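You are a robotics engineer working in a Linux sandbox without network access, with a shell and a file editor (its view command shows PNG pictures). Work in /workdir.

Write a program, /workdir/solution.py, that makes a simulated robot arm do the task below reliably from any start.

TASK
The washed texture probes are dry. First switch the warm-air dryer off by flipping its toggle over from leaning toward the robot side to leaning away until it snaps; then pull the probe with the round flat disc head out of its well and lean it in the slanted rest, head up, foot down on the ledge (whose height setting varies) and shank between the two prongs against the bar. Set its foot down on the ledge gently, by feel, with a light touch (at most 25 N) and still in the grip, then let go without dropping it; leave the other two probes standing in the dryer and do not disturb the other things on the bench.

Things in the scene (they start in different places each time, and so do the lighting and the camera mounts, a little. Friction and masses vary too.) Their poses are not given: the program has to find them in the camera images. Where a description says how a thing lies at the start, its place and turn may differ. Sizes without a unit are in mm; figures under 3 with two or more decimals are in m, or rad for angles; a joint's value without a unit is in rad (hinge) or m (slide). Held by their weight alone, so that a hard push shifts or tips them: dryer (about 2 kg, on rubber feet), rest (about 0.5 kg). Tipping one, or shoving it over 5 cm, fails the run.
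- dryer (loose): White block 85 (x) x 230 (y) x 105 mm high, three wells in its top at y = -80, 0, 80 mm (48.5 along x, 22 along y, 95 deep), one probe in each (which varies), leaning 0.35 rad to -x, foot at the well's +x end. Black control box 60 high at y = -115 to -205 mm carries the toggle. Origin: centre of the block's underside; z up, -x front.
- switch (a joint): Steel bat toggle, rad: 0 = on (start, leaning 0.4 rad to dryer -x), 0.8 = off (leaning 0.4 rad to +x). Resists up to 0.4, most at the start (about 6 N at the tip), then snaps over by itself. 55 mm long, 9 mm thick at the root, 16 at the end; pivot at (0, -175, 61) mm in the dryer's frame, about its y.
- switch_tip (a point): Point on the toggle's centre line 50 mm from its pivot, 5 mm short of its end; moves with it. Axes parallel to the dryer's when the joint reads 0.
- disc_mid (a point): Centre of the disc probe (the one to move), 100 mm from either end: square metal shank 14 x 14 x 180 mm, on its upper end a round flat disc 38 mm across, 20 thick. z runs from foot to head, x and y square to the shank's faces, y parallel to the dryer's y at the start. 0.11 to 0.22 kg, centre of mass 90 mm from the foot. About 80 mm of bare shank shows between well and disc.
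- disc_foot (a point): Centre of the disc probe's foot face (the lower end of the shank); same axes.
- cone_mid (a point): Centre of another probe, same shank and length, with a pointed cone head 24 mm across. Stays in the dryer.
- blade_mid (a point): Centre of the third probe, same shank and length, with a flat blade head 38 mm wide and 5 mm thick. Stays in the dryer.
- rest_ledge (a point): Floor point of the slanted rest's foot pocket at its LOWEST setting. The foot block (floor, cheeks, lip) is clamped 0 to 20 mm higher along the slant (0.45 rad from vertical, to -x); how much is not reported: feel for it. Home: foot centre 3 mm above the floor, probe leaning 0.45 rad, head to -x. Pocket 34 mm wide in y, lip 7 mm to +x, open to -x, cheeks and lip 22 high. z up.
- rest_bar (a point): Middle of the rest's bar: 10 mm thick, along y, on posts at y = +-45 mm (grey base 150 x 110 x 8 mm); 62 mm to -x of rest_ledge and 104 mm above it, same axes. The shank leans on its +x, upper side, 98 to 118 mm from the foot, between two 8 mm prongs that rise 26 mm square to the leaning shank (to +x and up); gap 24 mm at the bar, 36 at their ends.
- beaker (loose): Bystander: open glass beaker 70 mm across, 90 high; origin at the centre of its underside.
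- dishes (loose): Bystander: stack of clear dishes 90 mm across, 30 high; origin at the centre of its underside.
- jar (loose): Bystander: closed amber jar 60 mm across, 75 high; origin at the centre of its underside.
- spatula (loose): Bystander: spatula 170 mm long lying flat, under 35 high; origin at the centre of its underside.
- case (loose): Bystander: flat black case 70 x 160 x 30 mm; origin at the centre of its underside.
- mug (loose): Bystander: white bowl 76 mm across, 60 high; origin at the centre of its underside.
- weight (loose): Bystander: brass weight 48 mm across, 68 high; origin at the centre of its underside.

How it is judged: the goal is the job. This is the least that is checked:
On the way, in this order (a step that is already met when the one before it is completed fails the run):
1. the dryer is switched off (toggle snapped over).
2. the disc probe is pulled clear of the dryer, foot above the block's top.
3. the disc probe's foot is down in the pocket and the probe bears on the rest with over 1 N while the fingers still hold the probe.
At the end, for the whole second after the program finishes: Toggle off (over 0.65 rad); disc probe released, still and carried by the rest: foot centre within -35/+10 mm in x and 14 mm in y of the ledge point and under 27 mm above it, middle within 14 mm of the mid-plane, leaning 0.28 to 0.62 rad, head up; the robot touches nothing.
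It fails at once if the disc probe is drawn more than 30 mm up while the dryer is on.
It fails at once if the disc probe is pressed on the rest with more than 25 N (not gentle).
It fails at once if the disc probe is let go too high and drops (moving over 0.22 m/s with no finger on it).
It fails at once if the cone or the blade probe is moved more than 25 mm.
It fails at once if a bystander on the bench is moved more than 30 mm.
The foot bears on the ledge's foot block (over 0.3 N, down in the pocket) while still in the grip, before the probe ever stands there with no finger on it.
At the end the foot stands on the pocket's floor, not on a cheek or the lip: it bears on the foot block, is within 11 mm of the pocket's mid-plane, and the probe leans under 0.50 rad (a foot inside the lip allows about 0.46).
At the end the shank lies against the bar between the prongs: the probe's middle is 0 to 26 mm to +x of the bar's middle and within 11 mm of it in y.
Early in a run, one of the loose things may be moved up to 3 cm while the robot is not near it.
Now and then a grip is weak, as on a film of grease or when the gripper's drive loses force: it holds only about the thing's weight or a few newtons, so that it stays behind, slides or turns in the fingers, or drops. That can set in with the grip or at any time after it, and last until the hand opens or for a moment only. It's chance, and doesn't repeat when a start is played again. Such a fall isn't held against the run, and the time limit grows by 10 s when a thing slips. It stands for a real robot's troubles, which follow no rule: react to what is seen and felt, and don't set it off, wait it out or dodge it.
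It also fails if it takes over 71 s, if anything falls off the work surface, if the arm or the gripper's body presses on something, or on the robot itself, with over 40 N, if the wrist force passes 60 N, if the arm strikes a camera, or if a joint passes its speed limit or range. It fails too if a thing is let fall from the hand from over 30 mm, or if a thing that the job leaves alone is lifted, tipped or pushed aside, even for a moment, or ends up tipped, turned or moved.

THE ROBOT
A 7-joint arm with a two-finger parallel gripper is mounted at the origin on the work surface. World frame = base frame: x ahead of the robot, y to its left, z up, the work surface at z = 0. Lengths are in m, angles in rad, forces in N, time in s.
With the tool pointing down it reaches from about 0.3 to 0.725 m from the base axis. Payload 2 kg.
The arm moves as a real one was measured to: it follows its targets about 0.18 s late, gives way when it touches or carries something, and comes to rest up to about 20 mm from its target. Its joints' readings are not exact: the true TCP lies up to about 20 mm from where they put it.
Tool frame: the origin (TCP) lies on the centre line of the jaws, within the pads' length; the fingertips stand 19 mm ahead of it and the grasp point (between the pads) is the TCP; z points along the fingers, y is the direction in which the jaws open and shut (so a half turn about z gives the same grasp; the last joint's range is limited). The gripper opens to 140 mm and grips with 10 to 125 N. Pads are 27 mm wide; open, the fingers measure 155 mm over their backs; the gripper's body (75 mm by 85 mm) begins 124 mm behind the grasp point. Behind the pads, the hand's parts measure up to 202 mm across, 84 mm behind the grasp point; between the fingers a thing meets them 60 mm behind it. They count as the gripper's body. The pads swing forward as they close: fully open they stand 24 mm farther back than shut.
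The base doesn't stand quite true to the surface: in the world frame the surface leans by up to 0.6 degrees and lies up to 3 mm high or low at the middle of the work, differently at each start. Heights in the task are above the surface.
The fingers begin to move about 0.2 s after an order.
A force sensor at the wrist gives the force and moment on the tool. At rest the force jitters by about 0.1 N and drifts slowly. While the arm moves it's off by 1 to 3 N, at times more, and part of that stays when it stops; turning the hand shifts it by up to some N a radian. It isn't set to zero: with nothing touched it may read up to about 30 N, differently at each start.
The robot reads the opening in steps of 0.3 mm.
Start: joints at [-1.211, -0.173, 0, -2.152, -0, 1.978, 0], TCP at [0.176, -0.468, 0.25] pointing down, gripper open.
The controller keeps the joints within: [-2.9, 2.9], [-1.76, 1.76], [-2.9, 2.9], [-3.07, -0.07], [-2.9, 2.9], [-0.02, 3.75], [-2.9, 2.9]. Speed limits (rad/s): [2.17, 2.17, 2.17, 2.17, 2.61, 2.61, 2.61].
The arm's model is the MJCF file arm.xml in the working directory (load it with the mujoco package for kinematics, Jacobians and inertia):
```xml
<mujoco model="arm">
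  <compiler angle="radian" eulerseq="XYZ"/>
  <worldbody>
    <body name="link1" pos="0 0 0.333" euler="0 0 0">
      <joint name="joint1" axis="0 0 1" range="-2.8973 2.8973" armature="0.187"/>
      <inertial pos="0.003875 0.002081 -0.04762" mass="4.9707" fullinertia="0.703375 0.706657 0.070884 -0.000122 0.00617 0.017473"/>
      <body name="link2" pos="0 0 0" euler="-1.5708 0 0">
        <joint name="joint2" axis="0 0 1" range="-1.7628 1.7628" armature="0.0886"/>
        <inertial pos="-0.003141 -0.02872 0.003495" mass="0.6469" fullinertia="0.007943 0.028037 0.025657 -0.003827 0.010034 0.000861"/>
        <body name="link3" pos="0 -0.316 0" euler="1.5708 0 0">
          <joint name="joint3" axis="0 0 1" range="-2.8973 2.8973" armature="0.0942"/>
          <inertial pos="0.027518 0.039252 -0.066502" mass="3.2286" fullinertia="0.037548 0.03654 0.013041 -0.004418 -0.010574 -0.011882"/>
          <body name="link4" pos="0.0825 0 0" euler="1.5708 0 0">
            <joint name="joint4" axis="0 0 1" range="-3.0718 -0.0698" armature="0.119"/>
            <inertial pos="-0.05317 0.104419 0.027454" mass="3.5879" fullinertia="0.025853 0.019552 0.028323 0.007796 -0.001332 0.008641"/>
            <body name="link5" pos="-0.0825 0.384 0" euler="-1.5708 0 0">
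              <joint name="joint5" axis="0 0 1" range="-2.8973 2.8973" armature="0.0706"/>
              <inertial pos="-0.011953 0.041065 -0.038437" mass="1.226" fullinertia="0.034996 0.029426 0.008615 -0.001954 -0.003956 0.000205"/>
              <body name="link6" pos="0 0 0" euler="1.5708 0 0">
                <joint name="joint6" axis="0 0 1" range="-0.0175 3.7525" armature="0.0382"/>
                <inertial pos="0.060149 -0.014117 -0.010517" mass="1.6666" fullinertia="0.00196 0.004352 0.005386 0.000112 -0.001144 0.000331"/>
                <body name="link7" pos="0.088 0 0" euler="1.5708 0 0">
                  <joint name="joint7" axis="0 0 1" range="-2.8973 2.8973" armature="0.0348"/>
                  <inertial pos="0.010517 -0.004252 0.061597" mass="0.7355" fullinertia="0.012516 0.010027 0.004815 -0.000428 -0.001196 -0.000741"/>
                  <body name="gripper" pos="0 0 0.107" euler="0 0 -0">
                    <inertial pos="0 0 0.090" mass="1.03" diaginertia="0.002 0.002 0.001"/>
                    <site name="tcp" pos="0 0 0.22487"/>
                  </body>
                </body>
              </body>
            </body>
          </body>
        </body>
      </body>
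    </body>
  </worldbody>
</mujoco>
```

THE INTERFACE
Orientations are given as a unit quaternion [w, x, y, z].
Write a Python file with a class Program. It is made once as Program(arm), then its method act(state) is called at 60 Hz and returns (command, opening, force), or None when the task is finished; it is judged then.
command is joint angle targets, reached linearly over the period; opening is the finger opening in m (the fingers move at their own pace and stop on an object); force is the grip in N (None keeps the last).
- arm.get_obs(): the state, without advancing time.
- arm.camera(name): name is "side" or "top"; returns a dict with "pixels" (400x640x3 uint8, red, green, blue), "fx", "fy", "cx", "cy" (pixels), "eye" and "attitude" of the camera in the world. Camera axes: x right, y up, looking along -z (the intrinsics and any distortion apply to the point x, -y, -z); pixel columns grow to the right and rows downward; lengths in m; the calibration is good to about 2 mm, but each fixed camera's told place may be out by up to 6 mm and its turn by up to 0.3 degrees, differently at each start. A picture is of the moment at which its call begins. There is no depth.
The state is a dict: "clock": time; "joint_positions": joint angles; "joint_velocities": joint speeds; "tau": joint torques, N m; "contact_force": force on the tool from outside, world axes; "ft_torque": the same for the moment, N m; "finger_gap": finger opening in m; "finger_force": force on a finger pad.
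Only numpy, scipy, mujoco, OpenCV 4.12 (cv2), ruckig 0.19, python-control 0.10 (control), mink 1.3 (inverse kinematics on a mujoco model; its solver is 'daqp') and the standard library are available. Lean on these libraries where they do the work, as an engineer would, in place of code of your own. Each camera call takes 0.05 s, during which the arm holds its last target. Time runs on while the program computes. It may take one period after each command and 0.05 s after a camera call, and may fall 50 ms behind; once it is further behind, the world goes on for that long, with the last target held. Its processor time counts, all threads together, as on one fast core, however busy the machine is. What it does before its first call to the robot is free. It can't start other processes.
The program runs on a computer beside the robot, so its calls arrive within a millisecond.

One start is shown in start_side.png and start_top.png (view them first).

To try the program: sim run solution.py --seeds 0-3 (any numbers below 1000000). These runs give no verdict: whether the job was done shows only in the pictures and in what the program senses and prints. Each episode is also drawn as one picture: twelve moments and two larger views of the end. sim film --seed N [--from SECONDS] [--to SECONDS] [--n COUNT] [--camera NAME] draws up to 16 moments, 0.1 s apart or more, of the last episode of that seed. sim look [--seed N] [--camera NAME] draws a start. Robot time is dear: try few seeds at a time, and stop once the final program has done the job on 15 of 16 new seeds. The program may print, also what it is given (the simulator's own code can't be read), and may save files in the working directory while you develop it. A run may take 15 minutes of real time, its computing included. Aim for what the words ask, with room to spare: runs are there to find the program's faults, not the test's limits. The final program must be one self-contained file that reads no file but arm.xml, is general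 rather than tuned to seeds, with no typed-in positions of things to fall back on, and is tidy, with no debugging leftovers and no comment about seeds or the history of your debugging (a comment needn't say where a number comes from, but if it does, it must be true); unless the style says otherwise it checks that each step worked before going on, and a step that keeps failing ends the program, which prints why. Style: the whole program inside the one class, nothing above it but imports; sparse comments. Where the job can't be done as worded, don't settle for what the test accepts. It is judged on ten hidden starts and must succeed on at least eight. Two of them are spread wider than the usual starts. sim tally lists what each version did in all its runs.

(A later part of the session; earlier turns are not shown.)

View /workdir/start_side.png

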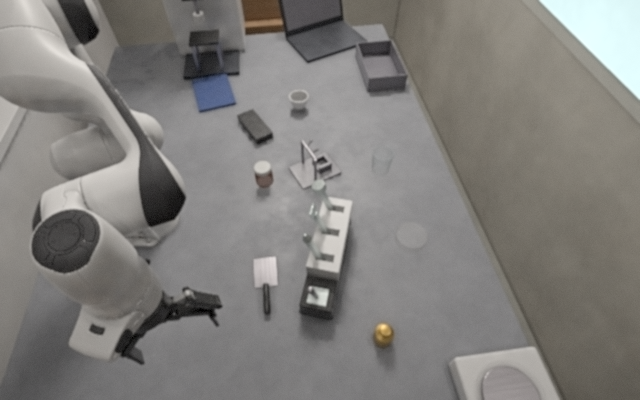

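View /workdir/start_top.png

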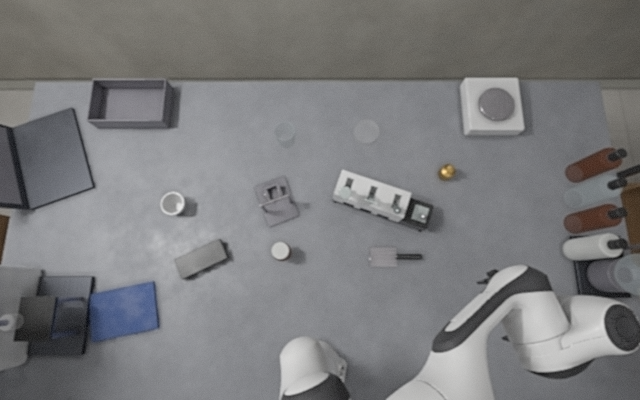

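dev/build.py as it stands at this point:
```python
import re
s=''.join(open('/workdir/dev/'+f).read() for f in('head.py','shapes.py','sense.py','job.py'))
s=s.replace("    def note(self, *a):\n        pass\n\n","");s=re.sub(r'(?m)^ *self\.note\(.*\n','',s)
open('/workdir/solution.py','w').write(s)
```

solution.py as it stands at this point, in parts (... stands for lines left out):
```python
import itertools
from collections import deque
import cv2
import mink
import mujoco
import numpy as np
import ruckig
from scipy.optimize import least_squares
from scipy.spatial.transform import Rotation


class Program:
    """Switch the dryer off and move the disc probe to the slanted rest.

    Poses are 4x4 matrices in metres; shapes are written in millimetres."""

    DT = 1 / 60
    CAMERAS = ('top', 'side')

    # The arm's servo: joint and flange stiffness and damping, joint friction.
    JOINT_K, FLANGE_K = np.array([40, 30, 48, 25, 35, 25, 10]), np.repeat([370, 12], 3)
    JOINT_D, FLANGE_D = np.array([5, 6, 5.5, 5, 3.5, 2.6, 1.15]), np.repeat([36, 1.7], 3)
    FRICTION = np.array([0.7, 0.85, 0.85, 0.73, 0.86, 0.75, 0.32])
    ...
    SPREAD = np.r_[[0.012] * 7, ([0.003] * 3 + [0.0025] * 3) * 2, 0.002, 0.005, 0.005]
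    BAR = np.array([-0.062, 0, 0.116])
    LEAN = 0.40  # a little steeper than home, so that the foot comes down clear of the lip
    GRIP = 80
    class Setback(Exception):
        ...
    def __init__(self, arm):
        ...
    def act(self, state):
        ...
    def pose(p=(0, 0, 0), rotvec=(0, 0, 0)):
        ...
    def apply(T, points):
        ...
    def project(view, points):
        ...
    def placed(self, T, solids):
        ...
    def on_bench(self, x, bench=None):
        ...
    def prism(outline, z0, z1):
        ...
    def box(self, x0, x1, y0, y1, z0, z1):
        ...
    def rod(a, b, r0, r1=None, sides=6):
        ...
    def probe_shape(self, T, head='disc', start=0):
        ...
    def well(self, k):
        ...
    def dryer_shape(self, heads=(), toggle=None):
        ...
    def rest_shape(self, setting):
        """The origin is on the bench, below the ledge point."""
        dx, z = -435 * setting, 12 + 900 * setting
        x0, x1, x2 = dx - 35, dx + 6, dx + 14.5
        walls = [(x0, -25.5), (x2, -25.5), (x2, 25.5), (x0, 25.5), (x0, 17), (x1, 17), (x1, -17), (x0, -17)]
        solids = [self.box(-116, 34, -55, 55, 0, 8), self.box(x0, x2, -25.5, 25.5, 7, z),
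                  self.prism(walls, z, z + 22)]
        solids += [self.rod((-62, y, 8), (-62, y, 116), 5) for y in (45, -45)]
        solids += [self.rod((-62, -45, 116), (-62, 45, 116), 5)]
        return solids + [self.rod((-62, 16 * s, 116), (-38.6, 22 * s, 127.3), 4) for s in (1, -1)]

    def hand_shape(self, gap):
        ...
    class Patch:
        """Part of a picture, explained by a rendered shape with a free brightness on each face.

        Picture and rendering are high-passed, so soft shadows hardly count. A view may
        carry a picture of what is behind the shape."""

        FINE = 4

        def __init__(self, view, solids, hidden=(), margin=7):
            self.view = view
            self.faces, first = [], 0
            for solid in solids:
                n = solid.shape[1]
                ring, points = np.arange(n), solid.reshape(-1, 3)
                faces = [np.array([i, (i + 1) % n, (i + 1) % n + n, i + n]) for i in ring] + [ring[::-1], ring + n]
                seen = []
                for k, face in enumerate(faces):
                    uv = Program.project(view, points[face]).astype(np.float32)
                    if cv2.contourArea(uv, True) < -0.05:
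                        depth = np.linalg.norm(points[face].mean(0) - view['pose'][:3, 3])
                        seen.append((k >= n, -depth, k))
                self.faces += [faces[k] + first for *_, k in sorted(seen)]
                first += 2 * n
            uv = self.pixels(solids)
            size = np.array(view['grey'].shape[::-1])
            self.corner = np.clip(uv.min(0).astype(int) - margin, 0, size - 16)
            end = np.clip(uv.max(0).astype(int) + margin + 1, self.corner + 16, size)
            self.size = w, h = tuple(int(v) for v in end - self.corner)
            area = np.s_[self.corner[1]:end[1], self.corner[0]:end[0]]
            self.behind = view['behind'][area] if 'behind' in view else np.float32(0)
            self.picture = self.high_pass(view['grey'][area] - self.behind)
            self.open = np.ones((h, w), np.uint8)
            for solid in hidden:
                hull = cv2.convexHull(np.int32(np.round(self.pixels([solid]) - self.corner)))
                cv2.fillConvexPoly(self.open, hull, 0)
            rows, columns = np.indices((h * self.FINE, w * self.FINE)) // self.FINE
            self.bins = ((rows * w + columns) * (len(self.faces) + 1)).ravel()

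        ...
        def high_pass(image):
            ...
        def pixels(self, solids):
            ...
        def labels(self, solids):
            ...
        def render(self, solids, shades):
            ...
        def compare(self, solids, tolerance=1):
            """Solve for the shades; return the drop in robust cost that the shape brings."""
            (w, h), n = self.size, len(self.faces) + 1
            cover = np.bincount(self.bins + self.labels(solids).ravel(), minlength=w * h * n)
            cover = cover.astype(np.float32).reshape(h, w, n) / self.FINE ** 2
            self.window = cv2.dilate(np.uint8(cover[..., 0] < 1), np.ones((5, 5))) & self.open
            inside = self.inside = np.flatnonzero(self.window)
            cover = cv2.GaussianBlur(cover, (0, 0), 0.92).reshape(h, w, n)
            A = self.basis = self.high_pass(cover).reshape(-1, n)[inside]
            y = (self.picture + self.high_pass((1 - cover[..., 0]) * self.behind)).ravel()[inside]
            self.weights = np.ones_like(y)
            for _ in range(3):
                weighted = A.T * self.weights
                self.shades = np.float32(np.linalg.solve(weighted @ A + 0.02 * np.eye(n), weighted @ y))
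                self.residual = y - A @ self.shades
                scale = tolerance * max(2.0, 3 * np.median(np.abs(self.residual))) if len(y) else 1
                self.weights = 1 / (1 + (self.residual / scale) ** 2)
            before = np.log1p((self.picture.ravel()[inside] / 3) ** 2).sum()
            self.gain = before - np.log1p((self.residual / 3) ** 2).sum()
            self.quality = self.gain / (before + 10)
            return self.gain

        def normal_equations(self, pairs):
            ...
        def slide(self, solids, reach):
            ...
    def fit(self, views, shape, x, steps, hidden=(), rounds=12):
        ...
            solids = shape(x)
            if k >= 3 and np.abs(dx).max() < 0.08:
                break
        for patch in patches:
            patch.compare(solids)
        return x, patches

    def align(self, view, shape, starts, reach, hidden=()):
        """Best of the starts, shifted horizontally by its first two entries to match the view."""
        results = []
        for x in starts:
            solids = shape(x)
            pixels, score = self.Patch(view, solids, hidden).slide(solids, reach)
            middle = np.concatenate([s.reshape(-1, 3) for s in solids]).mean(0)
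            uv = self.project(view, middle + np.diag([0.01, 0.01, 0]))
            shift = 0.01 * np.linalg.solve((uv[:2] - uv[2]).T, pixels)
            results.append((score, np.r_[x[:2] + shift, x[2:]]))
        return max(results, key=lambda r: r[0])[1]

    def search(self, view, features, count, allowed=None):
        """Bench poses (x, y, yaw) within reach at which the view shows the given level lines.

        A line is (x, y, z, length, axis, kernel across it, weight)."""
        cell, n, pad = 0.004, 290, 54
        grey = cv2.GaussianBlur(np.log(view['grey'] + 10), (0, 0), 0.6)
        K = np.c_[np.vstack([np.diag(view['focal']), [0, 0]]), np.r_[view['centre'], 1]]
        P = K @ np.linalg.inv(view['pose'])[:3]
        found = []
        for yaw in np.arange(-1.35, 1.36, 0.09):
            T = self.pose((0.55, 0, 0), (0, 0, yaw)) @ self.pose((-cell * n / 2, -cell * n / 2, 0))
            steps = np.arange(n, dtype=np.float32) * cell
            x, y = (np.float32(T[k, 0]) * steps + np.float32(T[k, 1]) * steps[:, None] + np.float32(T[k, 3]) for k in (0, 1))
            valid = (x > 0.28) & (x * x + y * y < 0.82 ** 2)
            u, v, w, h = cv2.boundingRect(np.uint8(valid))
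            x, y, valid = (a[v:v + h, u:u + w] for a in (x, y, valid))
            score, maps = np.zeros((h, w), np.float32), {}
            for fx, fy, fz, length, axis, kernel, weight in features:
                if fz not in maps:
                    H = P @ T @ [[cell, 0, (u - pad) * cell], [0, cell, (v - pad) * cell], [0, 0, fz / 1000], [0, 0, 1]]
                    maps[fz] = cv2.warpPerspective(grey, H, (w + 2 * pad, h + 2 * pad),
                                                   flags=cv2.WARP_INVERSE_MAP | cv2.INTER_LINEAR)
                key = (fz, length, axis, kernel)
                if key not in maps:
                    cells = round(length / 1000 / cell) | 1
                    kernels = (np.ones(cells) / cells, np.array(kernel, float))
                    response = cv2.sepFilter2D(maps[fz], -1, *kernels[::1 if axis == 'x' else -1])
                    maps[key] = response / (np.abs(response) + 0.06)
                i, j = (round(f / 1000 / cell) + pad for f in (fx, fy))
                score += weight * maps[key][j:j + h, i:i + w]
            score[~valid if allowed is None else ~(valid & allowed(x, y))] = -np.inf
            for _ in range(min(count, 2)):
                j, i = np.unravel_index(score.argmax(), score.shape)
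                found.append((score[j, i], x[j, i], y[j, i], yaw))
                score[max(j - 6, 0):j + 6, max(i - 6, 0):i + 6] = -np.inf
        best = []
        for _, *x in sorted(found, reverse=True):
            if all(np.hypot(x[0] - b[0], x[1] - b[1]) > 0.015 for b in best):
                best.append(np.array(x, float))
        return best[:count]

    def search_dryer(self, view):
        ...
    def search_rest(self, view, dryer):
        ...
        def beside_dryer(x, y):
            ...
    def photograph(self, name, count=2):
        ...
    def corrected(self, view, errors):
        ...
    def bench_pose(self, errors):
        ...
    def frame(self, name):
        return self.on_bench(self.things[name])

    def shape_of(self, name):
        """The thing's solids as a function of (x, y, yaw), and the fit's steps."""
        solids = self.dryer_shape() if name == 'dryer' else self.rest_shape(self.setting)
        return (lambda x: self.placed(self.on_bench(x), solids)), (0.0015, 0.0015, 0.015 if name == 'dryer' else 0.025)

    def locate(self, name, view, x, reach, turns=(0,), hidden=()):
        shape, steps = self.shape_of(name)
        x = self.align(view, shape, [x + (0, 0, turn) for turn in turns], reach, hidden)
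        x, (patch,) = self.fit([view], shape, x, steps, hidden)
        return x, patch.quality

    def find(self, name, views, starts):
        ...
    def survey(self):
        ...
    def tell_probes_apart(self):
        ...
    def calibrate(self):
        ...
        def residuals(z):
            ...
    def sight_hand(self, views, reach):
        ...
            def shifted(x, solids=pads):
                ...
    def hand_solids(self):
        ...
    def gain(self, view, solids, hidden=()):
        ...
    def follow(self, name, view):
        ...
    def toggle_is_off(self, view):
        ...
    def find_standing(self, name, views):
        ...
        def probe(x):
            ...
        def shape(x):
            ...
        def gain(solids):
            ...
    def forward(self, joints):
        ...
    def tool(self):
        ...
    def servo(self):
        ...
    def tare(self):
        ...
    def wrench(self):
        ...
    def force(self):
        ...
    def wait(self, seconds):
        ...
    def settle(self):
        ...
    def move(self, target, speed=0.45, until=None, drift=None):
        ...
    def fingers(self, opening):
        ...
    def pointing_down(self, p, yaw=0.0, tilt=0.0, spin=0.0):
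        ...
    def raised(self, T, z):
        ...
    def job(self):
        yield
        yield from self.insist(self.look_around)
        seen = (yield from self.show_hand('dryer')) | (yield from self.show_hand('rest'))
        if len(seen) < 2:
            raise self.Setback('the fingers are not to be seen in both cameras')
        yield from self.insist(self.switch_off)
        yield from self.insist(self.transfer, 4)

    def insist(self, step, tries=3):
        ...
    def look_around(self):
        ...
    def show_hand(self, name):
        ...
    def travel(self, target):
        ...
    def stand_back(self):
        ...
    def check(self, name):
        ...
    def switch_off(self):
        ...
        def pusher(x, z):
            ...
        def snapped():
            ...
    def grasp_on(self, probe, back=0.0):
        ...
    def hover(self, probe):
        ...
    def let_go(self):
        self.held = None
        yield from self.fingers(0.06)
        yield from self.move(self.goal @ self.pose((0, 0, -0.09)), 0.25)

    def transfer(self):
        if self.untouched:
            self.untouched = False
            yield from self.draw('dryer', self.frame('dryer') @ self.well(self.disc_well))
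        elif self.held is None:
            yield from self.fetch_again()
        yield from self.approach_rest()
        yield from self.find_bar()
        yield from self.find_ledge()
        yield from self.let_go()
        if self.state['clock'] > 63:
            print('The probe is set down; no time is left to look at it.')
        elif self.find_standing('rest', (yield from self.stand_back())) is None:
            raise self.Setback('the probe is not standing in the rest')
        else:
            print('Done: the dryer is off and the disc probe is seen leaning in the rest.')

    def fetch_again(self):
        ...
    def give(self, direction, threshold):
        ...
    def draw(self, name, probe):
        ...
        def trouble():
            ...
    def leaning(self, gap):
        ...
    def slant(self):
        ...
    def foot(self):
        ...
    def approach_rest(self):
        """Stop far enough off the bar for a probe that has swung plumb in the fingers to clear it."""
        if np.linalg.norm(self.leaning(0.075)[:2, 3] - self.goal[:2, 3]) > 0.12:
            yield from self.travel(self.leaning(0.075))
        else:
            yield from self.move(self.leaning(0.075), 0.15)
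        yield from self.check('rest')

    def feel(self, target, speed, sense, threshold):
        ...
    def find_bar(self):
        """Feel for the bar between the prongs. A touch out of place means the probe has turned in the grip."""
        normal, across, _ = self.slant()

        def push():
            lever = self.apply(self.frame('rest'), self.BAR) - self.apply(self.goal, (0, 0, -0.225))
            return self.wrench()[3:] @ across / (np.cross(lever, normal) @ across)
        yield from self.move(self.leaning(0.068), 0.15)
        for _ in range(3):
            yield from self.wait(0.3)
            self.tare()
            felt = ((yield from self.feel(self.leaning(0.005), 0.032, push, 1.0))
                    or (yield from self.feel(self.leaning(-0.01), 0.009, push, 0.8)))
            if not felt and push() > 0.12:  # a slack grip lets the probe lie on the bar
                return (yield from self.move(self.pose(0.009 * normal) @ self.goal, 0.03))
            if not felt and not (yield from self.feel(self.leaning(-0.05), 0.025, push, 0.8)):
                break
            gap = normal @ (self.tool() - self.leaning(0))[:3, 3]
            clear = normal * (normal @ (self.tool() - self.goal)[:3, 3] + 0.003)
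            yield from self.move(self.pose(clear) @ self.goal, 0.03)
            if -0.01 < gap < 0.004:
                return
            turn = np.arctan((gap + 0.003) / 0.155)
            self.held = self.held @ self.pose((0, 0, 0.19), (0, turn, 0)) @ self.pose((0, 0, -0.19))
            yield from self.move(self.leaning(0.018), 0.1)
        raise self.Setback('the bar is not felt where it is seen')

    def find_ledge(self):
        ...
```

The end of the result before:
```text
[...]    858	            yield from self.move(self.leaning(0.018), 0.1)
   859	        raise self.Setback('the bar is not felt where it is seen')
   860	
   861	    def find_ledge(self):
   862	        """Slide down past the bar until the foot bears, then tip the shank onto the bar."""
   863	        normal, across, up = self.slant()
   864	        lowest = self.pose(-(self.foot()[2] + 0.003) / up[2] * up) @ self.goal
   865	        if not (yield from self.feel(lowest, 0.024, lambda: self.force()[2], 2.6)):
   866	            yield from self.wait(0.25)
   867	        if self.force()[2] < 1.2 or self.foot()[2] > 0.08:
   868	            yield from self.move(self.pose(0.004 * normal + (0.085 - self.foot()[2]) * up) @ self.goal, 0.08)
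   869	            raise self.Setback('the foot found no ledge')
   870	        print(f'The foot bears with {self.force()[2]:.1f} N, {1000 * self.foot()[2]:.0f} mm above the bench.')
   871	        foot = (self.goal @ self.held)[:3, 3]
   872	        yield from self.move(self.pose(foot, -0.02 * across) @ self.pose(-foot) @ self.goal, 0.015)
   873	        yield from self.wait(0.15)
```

```bash
cd /workdir; python - <<'E'
s=open('dev/job.py').read()
s=s.replace("        yield from self.insist(self.transfer, 4)\n","""        yield from self.insist(self.transfer)
        if self.state['clock'] > 62:
            print('The probe is set down; no time is left to look at it.')
        else:
            yield from self.insist(self.inspect, 2)
            print('Done: the dryer is off and the disc probe is seen leaning in the rest.')
""")
a=s.index("        if self.state['clock'] > 63:");b=s.index("    def give(")
s=s[:a]+'''
    def inspect(self):
        if self.find_standing('rest', (yield from self.stand_back())) is None:
            raise self.Setback('the probe is not seen standing in the rest')

    def fetch_again(self):
        yield from self.let_go()
        views = yield from self.stand_back()
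        for name in ('dryer', 'rest'):
            probe = self.find_standing(name, views)
            if probe is not None:
                yield from self.hover(probe)
                return (yield from self.draw(name, probe))
        raise self.Setback('the probe stands neither in its well nor in the rest')

'''+s[b:]
s=s.replace('''        if np.linalg.norm(self.leaning(0.075)[:2, 3] - self.goal[:2, 3]) > 0.12:
            yield from self.travel(self.leaning(0.075))
        else:
            yield from self.move(self.leaning(0.075), 0.15)
''','''        yield from self.travel(self.leaning(0.075))
''')
s=s.replace("        raise self.Setback('the bar is not felt","        yield from self.move(self.leaning(0.068), 0.1)\n        raise self.Setback('the bar is not felt")
s=s.replace('''        yield from self.move(self.goal @ self.pose((0, 0, -0.09)), 0.25)
''','''        if self.goal[2, 3] < 0.29:
            yield from self.move(self.goal @ self.pose((0, 0, -0.09)), 0.25)
''')
open('dev/job.py','w').write(s)
s=open('dev/shapes.py').read()
s=s.replace("hidden=(), margin=7):","hidden=()):").replace("FINE = 4","FINE, MARGIN = 4, 7").replace("- margin, 0","- self.MARGIN, 0").replace("+ margin + 1","+ self.MARGIN + 1")
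s=s.replace("self.window = cv2","window = cv2").replace("np.flatnonzero(self.window)","np.flatnonzero(window)")
s=s.replace("x, y = (np.float32(T[k, 0]) * steps + np.float32(T[k, 1]) * steps[:, None] + np.float32(T[k, 3]) for k in (0, 1))","x, y = (row[0] * steps + row[1] * steps[:, None] + row[3] for row in np.float32(T[:2]))")
s=s.replace("The origin is on the bench, below the ledge point.","The origin is on the bench, below the ledge point; setting is the foot block's rise in metres.")
open('dev/shapes.py','w').write(s)
s=open('dev/head.py').read()
s=s.replace("Poses are 4x4 matrices in metres; shapes are written in millimetres.",'''The job is a generator that moves self.goal, the tool's wanted pose, one period at a time;
    self.held is the gripped probe's pose in the tool frame. Poses are 4x4 matrices in metres,
    shapes are written in millimetres.''')
open('dev/head.py','w').write(s)
E
python dev/build.py; awk 'length>120{print FILENAME":"NR": "length}' solution.py; grep -c note solution.py; OMP_NUM_THREADS=1 python dev/k1.py; sim run solution.py --seeds 100-107 | sed 's/(forces smoothed.*limit)//' | grep -v printed
```

```text
0
141 [ 0.4   0.1  -0.33] [0.61 0.25 0.08] 1 [ 9.53  7.05  9.53  0.01  1.3   4.08 -2.99 -1.91  2.64 34.03] ch.
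Done: the dryer is off and the 
[ 0.1195  4.35    0.0327  0.0001  1.3     4.2083 -2.8245 -1.7713  1.3163 34.7083]
seed 100: ran (44.53 s, 3.66 s of it while the program computed)
  peaks : {'wrist_N': 10.49, 'joint_speed': 0.58}
    The foot bears with 4.2 N, 24 mm above the bench.
    Done: the dryer is off and the disc probe is seen leaning in the rest.
seed 101: ran (42.8 s, 3.35 s of it while the program computed)
  peaks : {'wrist_N': 11.93, 'joint_speed': 0.71}
    The foot bears with 4.8 N, 22 mm above the bench.
    Done: the dryer is off and the disc probe is seen leaning in the rest.
seed 102: ran (43.16 s, 3.21 s of it while the program computed)
  peaks : {'wrist_N': 11.47, 'joint_speed': 0.53}
    The foot bears with 4.4 N, 27 mm above the bench.
    Done: the dryer is off and the disc probe is seen leaning in the rest.
seed 103: ran (48.78 s, 3.29 s of it while the program computed)
  peaks : {'wrist_N': 11.19, 'joint_speed': 0.47}
    The foot bears with 3.6 N, 15 mm above the bench.
    Done: the dryer is off and the disc probe is seen leaning in the rest.
seed 104: ran (43.7 s, 3.28 s of it while the program computed)
  peaks : {'wrist_N': 11.02, 'joint_speed': 0.48}
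    The foot bears with 4.3 N, 17 mm above the bench.
    Done: the dryer is off and the disc probe is seen leaning in the rest.
seed 105: ran (40.49 s, 2.42 s of it while the program computed)
  peaks : {'wrist_N': 11.27, 'joint_speed': 0.54}
    The foot bears with 4.0 N, 22 mm above the bench.
    Done: the dryer is off and the disc probe is seen leaning in the rest.
seed 106: ran (41.53 s, 2.12 s of it while the program computed)
  peaks : {'wrist_N': 11.05, 'joint_speed': 0.5}
    The foot bears with 2.1 N, 20 mm above the bench.
    Done: the dryer is off and the disc probe is seen leaning in the rest.
seed 107: ran (42.55 s, 2.82 s of it while the program computed)
  peaks : {'wrist_N': 9.69, 'joint_speed': 0.51}
    The foot bears with 3.2 N, 16 mm above the bench.
    Done: the dryer is off and the disc probe is seen leaning in the rest.
seed 100 drawn, picture: /workdir/pics/film_62_100.png
seed 101 drawn, picture: /workdir/pics/film_62_101.png
seed 102 drawn, picture: /workdir/pics/film_62_102.png
seed 103 drawn, picture: /workdir/pics/film_62_103.png
seed 104 drawn, picture: /workdir/pics/film_62_104.png
seed 105 drawn, picture: /workdir/pics/film_62_105.png
seed 106 drawn, picture: /workdir/pics/film_62_106.png
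seed 107 drawn, picture: /workdir/pics/film_62_107.png
8 run
```

```bash
cd /workdir; sim run solution.py --seeds 108-115 | sed 's/(forces smoothed.*limit)//' | grep -v printed; sim tally | tail -4
python - <<'E'
import cv2,glob,numpy as np
T=[];S=[]
for s in range(100,116):
    a=cv2.imread(sorted(glob.glob(f'pics/film_*_{s}.png'))[-1]);H=a.shape[0]
    t=cv2.resize(a[H-450+120:H-450+280,150:430],None,fx=1.7,fy=1.7,interpolation=cv2.INTER_CUBIC);cv2.putText(t,str(s),(3,16),0,.6,(0,255,255));T.append(t)
    t=cv2.resize(a[H-450+95:H-450+385,820:1020],None,fx=2.3,fy=2.3,interpolation=cv2.INTER_CUBIC);cv2.putText(t,str(s),(3,16),0,.6,(0,255,255));S.append(t)
cv2.imwrite('dev/a.png',np.vstack([np.hstack(T[i:i+4]) for i in range(0,16,4)]))
cv2.imwrite('dev/b.png',np.vstack([np.hstack(S[i:i+4]) for i in range(0,8,4)]));cv2.imwrite('dev/c.png',np.vstack([np.hstack(S[i:i+4]) for i in range(8,16,4)]))
E
```

View /workdir/dev/a.png

View /workdir/dev/b.png

View /workdir/dev/c.png

```text
seed 108: ran (42.33 s, 2.81 s of it while the program computed)
  peaks : {'wrist_N': 10.3, 'joint_speed': 0.62}
    The foot bears with 3.6 N, 32 mm above the bench.
    Done: the dryer is off and the disc probe is seen leaning in the rest.
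seed 109: ran (45.68 s, 2.68 s of it while the program computed)
  peaks : {'wrist_N': 10.12, 'joint_speed': 0.5}
    The foot bears with 3.8 N, 17 mm above the bench.
    Done: the dryer is off and the disc probe is seen leaning in the rest.
seed 110: ran (42.06 s, 2.56 s of it while the program computed)
  peaks : {'wrist_N': 11.77, 'joint_speed': 0.53}
    The foot bears with 4.1 N, 31 mm above the bench.
    Done: the dryer is off and the disc probe is seen leaning in the rest.
seed 111: ran (42.28 s, 2.92 s of it while the program computed)
  peaks : {'wrist_N': 9.27, 'joint_speed': 0.68}
    The foot bears with 4.0 N, 28 mm above the bench.
    Done: the dryer is off and the disc probe is seen leaning in the rest.
seed 112: ran (41.43 s, 2.67 s of it while the program computed)
  peaks : {'wrist_N': 11.5, 'joint_speed': 0.55}
    The foot bears with 3.7 N, 25 mm above the bench.
    Done: the dryer is off and the disc probe is seen leaning in the rest.
seed 113: ran (42.38 s, 2.56 s of it while the program computed)
  peaks : {'wrist_N': 10.72, 'joint_speed': 0.49}
    The foot bears with 4.2 N, 22 mm above the bench.
    Done: the dryer is off and the disc probe is seen leaning in the rest.
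seed 114: ran (55.15 s, 4.1 s of it while the program computed)
  peaks : {'wrist_N': 10.18, 'joint_speed': 0.53}
    Trying again at 21.8 s: the probe sticks or the grip is weak
    The foot bears with 3.3 N, 23 mm above the bench.
    Done: the dryer is off and the disc probe is seen leaning in the rest.
seed 115: ran (41.81 s, 3.17 s of it while the program computed)
  peaks : {'wrist_N': 10.58, 'joint_speed': 0.49}
    The foot bears with 5.6 N, 27 mm above the bench.
    Done: the dryer is off and the disc probe is seen leaning in the rest.
seed 108 drawn, picture: /workdir/pics/film_70_108.png
seed 109 drawn, picture: /workdir/pics/film_70_109.png
seed 110 drawn, picture: /workdir/pics/film_70_110.png
seed 111 drawn, picture: /workdir/pics/film_70_111.png
seed 112 drawn, picture: /workdir/pics/film_70_112.png
seed 113 drawn, picture: /workdir/pics/film_70_113.png
seed 114 drawn, picture: /workdir/pics/film_70_114.png
seed 115 drawn, picture: /workdir/pics/film_70_115.png
8 run
version 9, dev/f_turn.py: 1 runs, on seeds 18; peak wrist force 11 N, highest fall 0 mm, largest shift of a thing to be left alone 0 mm
version 10, dev/f_slide.py: 1 runs, on seeds 19; peak wrist force 11 N, highest fall 0 mm, largest shift of a thing to be left alone 0 mm
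version 11, dev/full.py: 4 runs, on seeds 20-23; peak wrist force 11 N, highest fall 0 mm, largest shift of a thing to be left alone 0 mm
version 12, solution.py as it stands: 16 runs, on seeds 100-115; peak wrist force 12 N, highest fall 0 mm, largest shift of a thing to be left alone 0 mm
```

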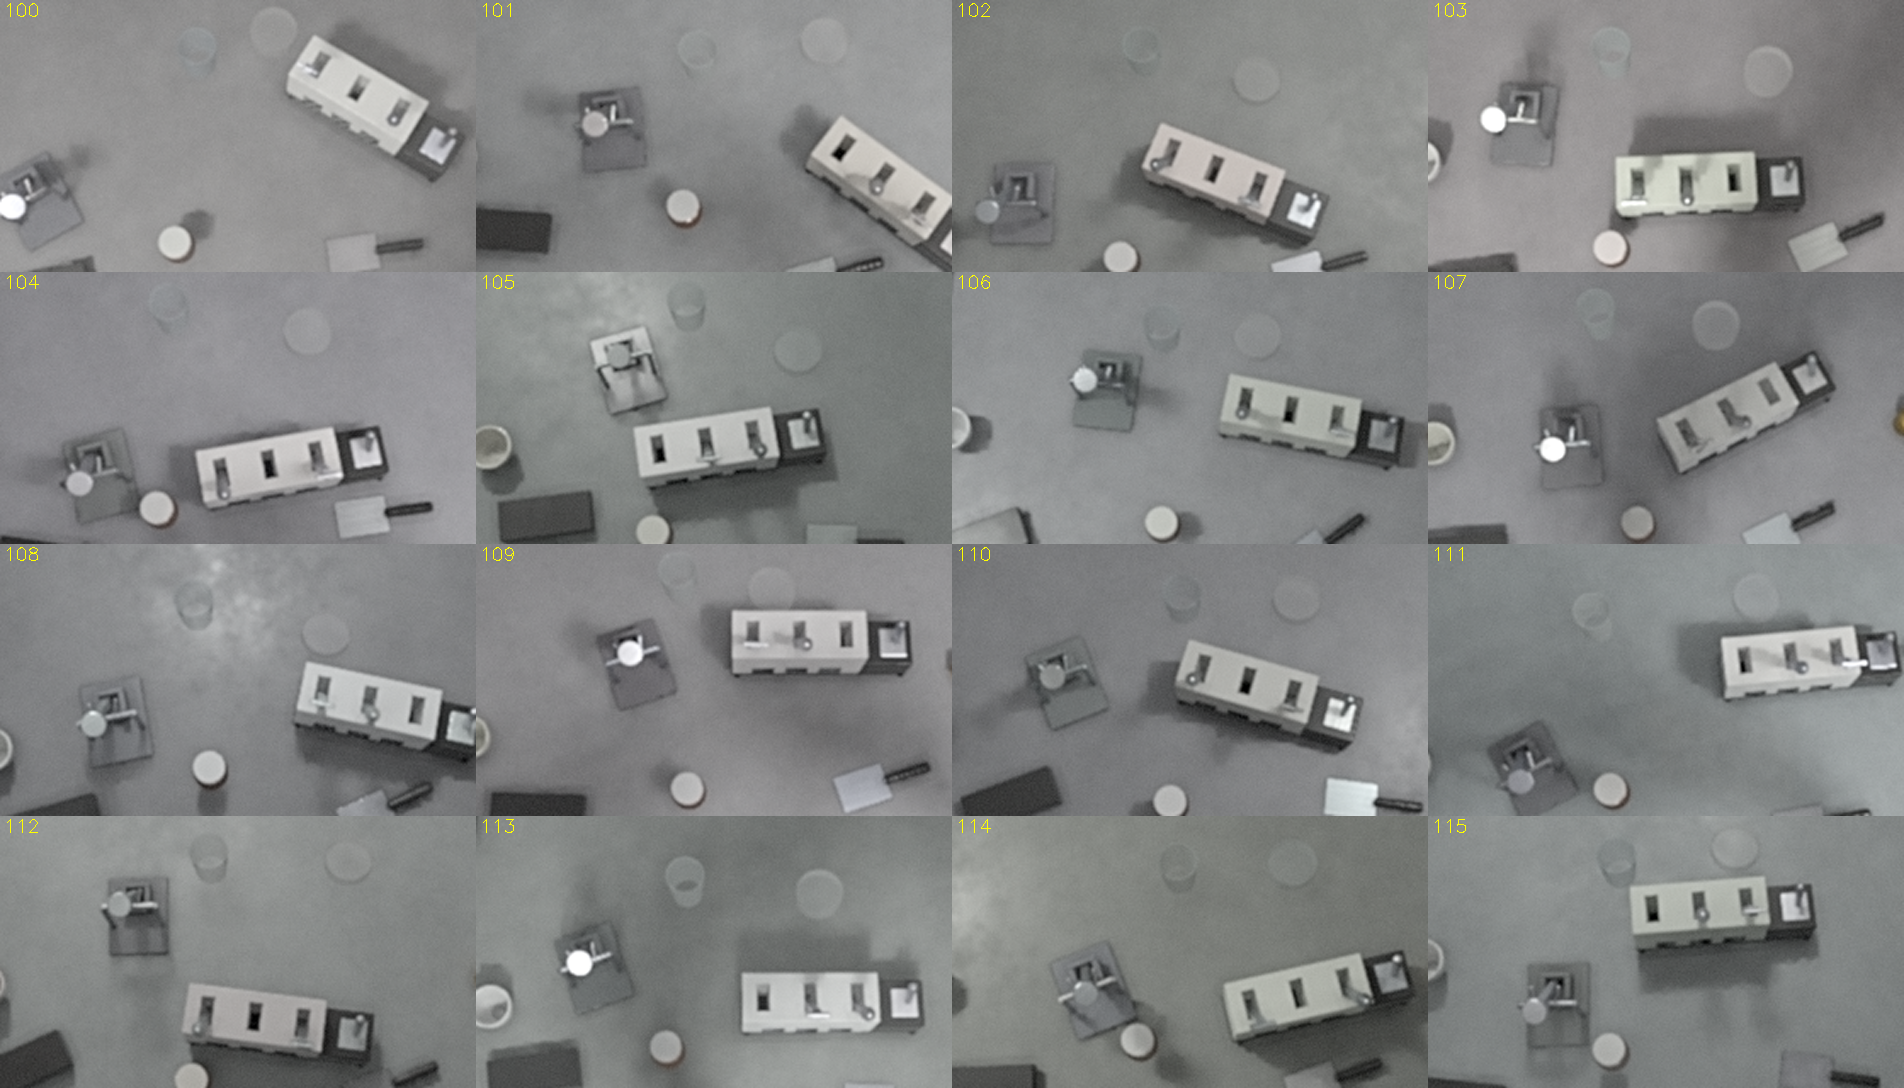

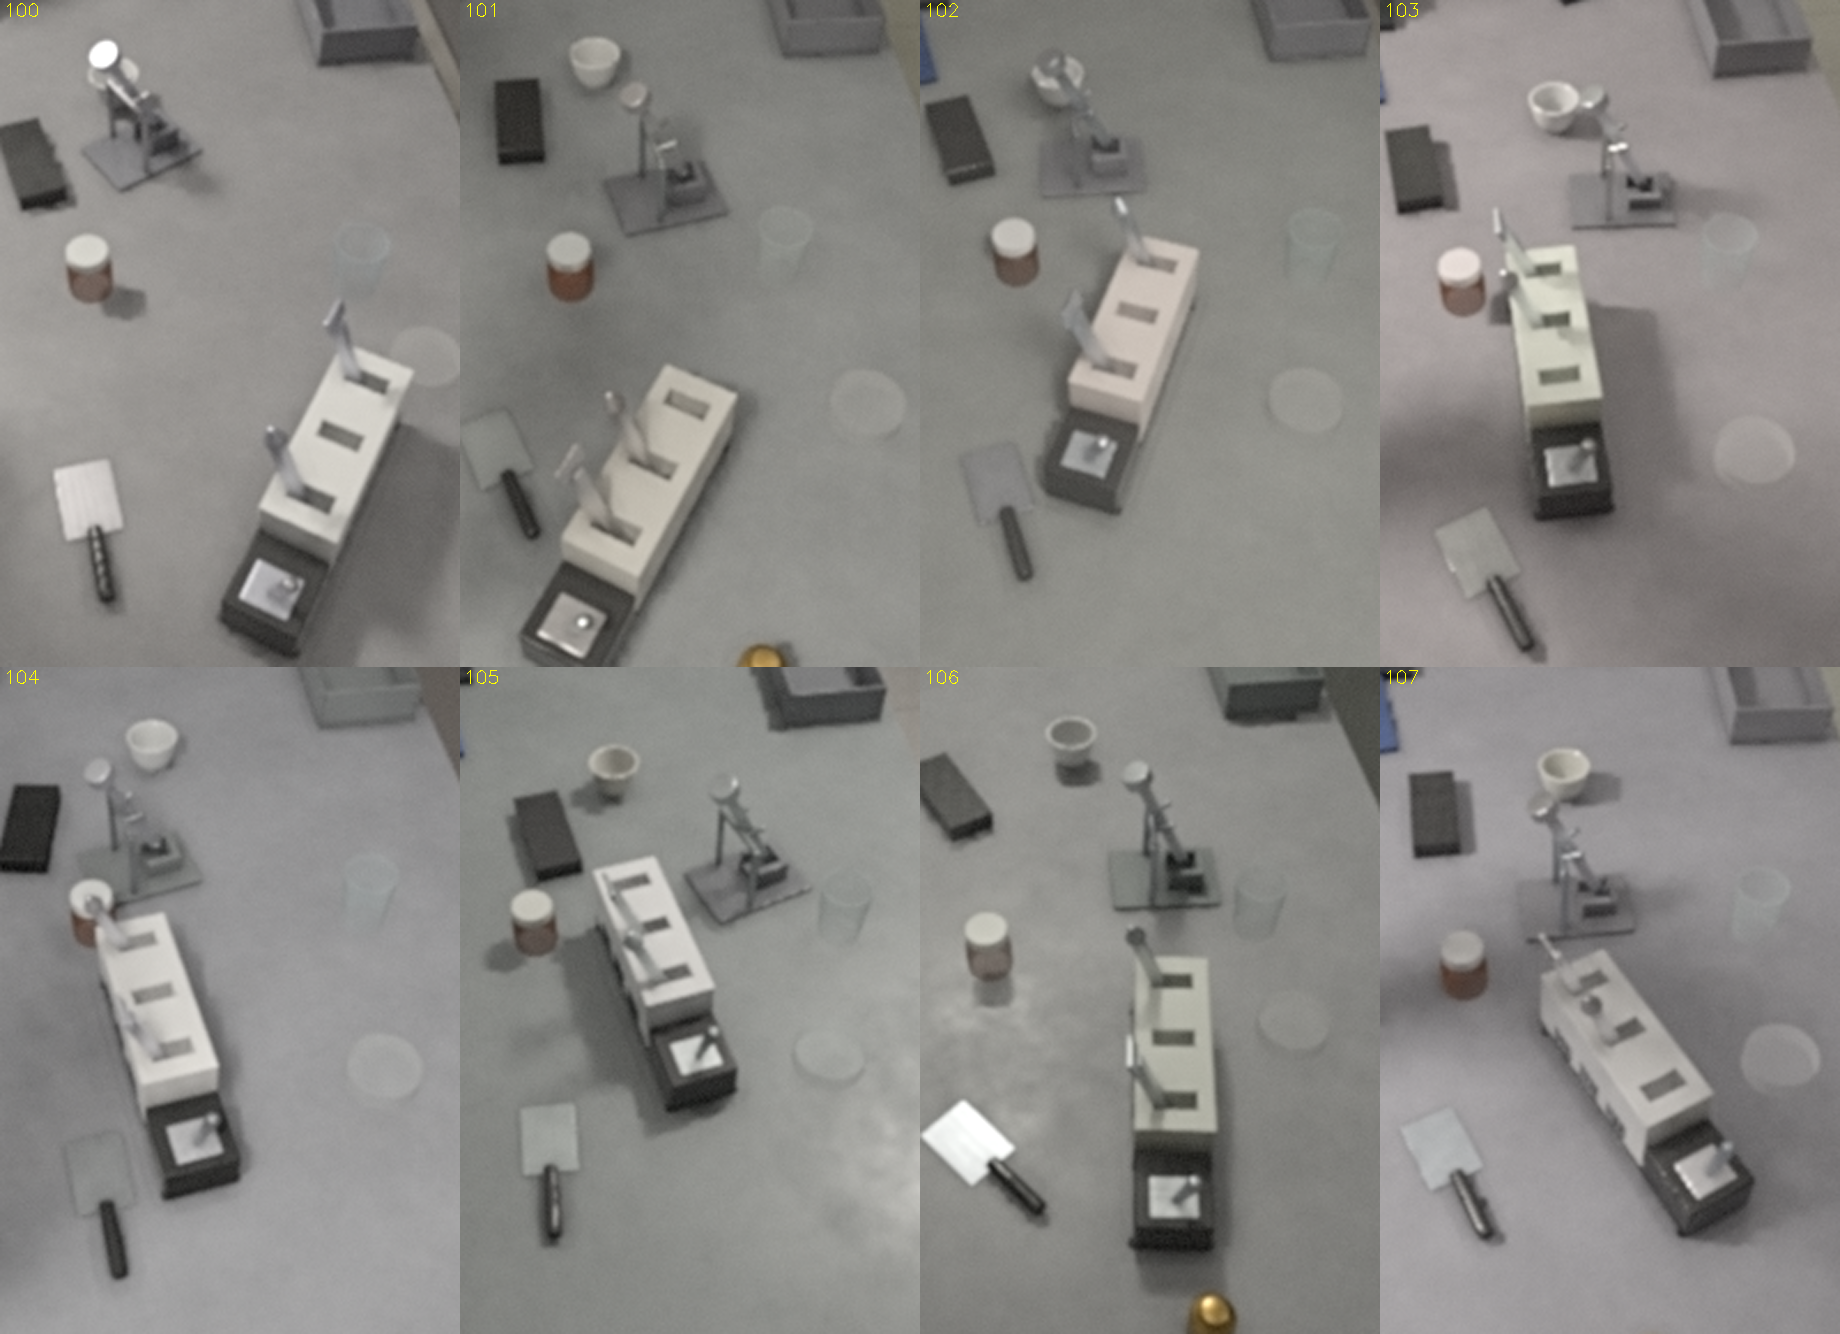

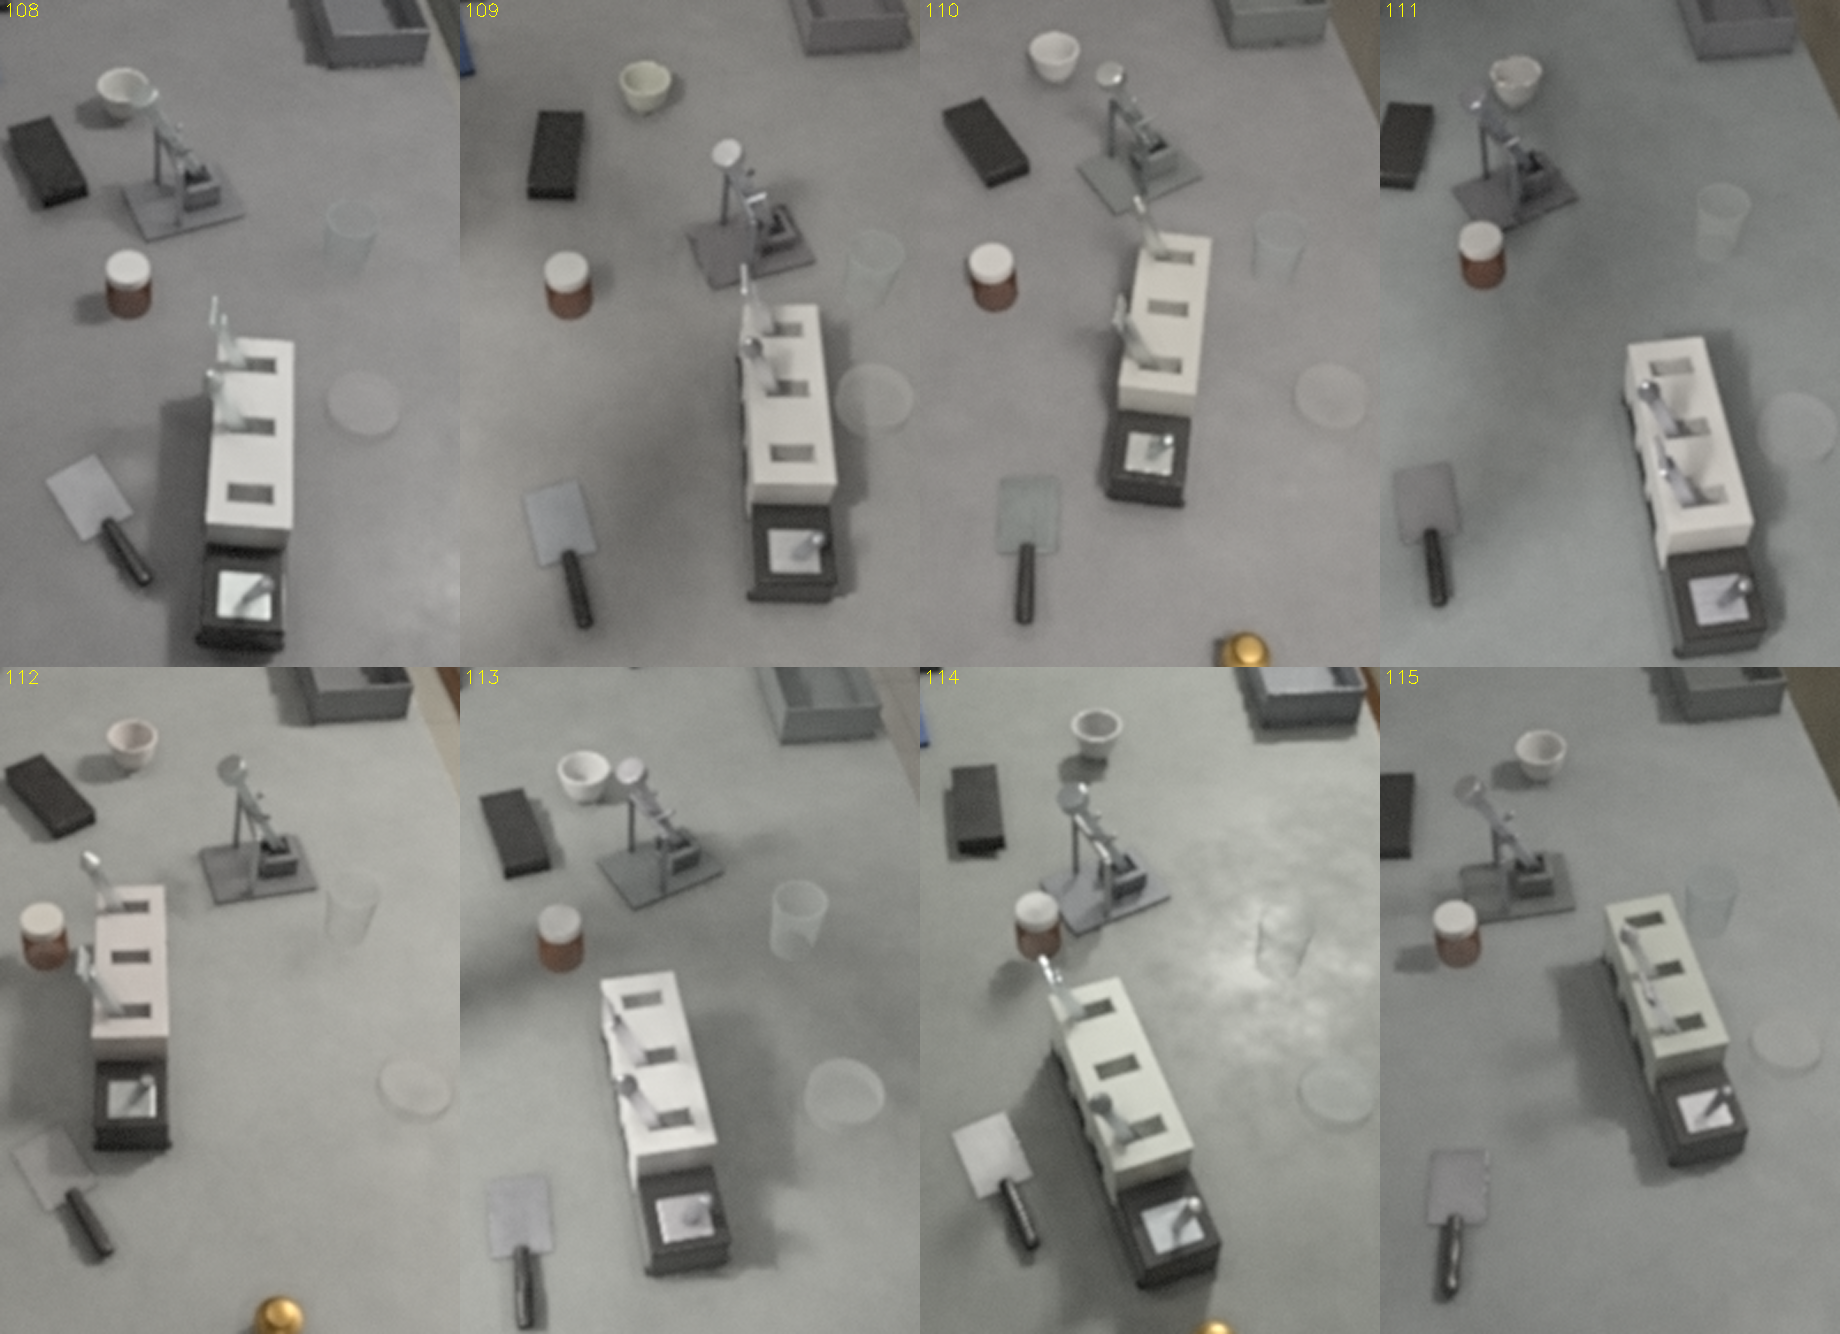

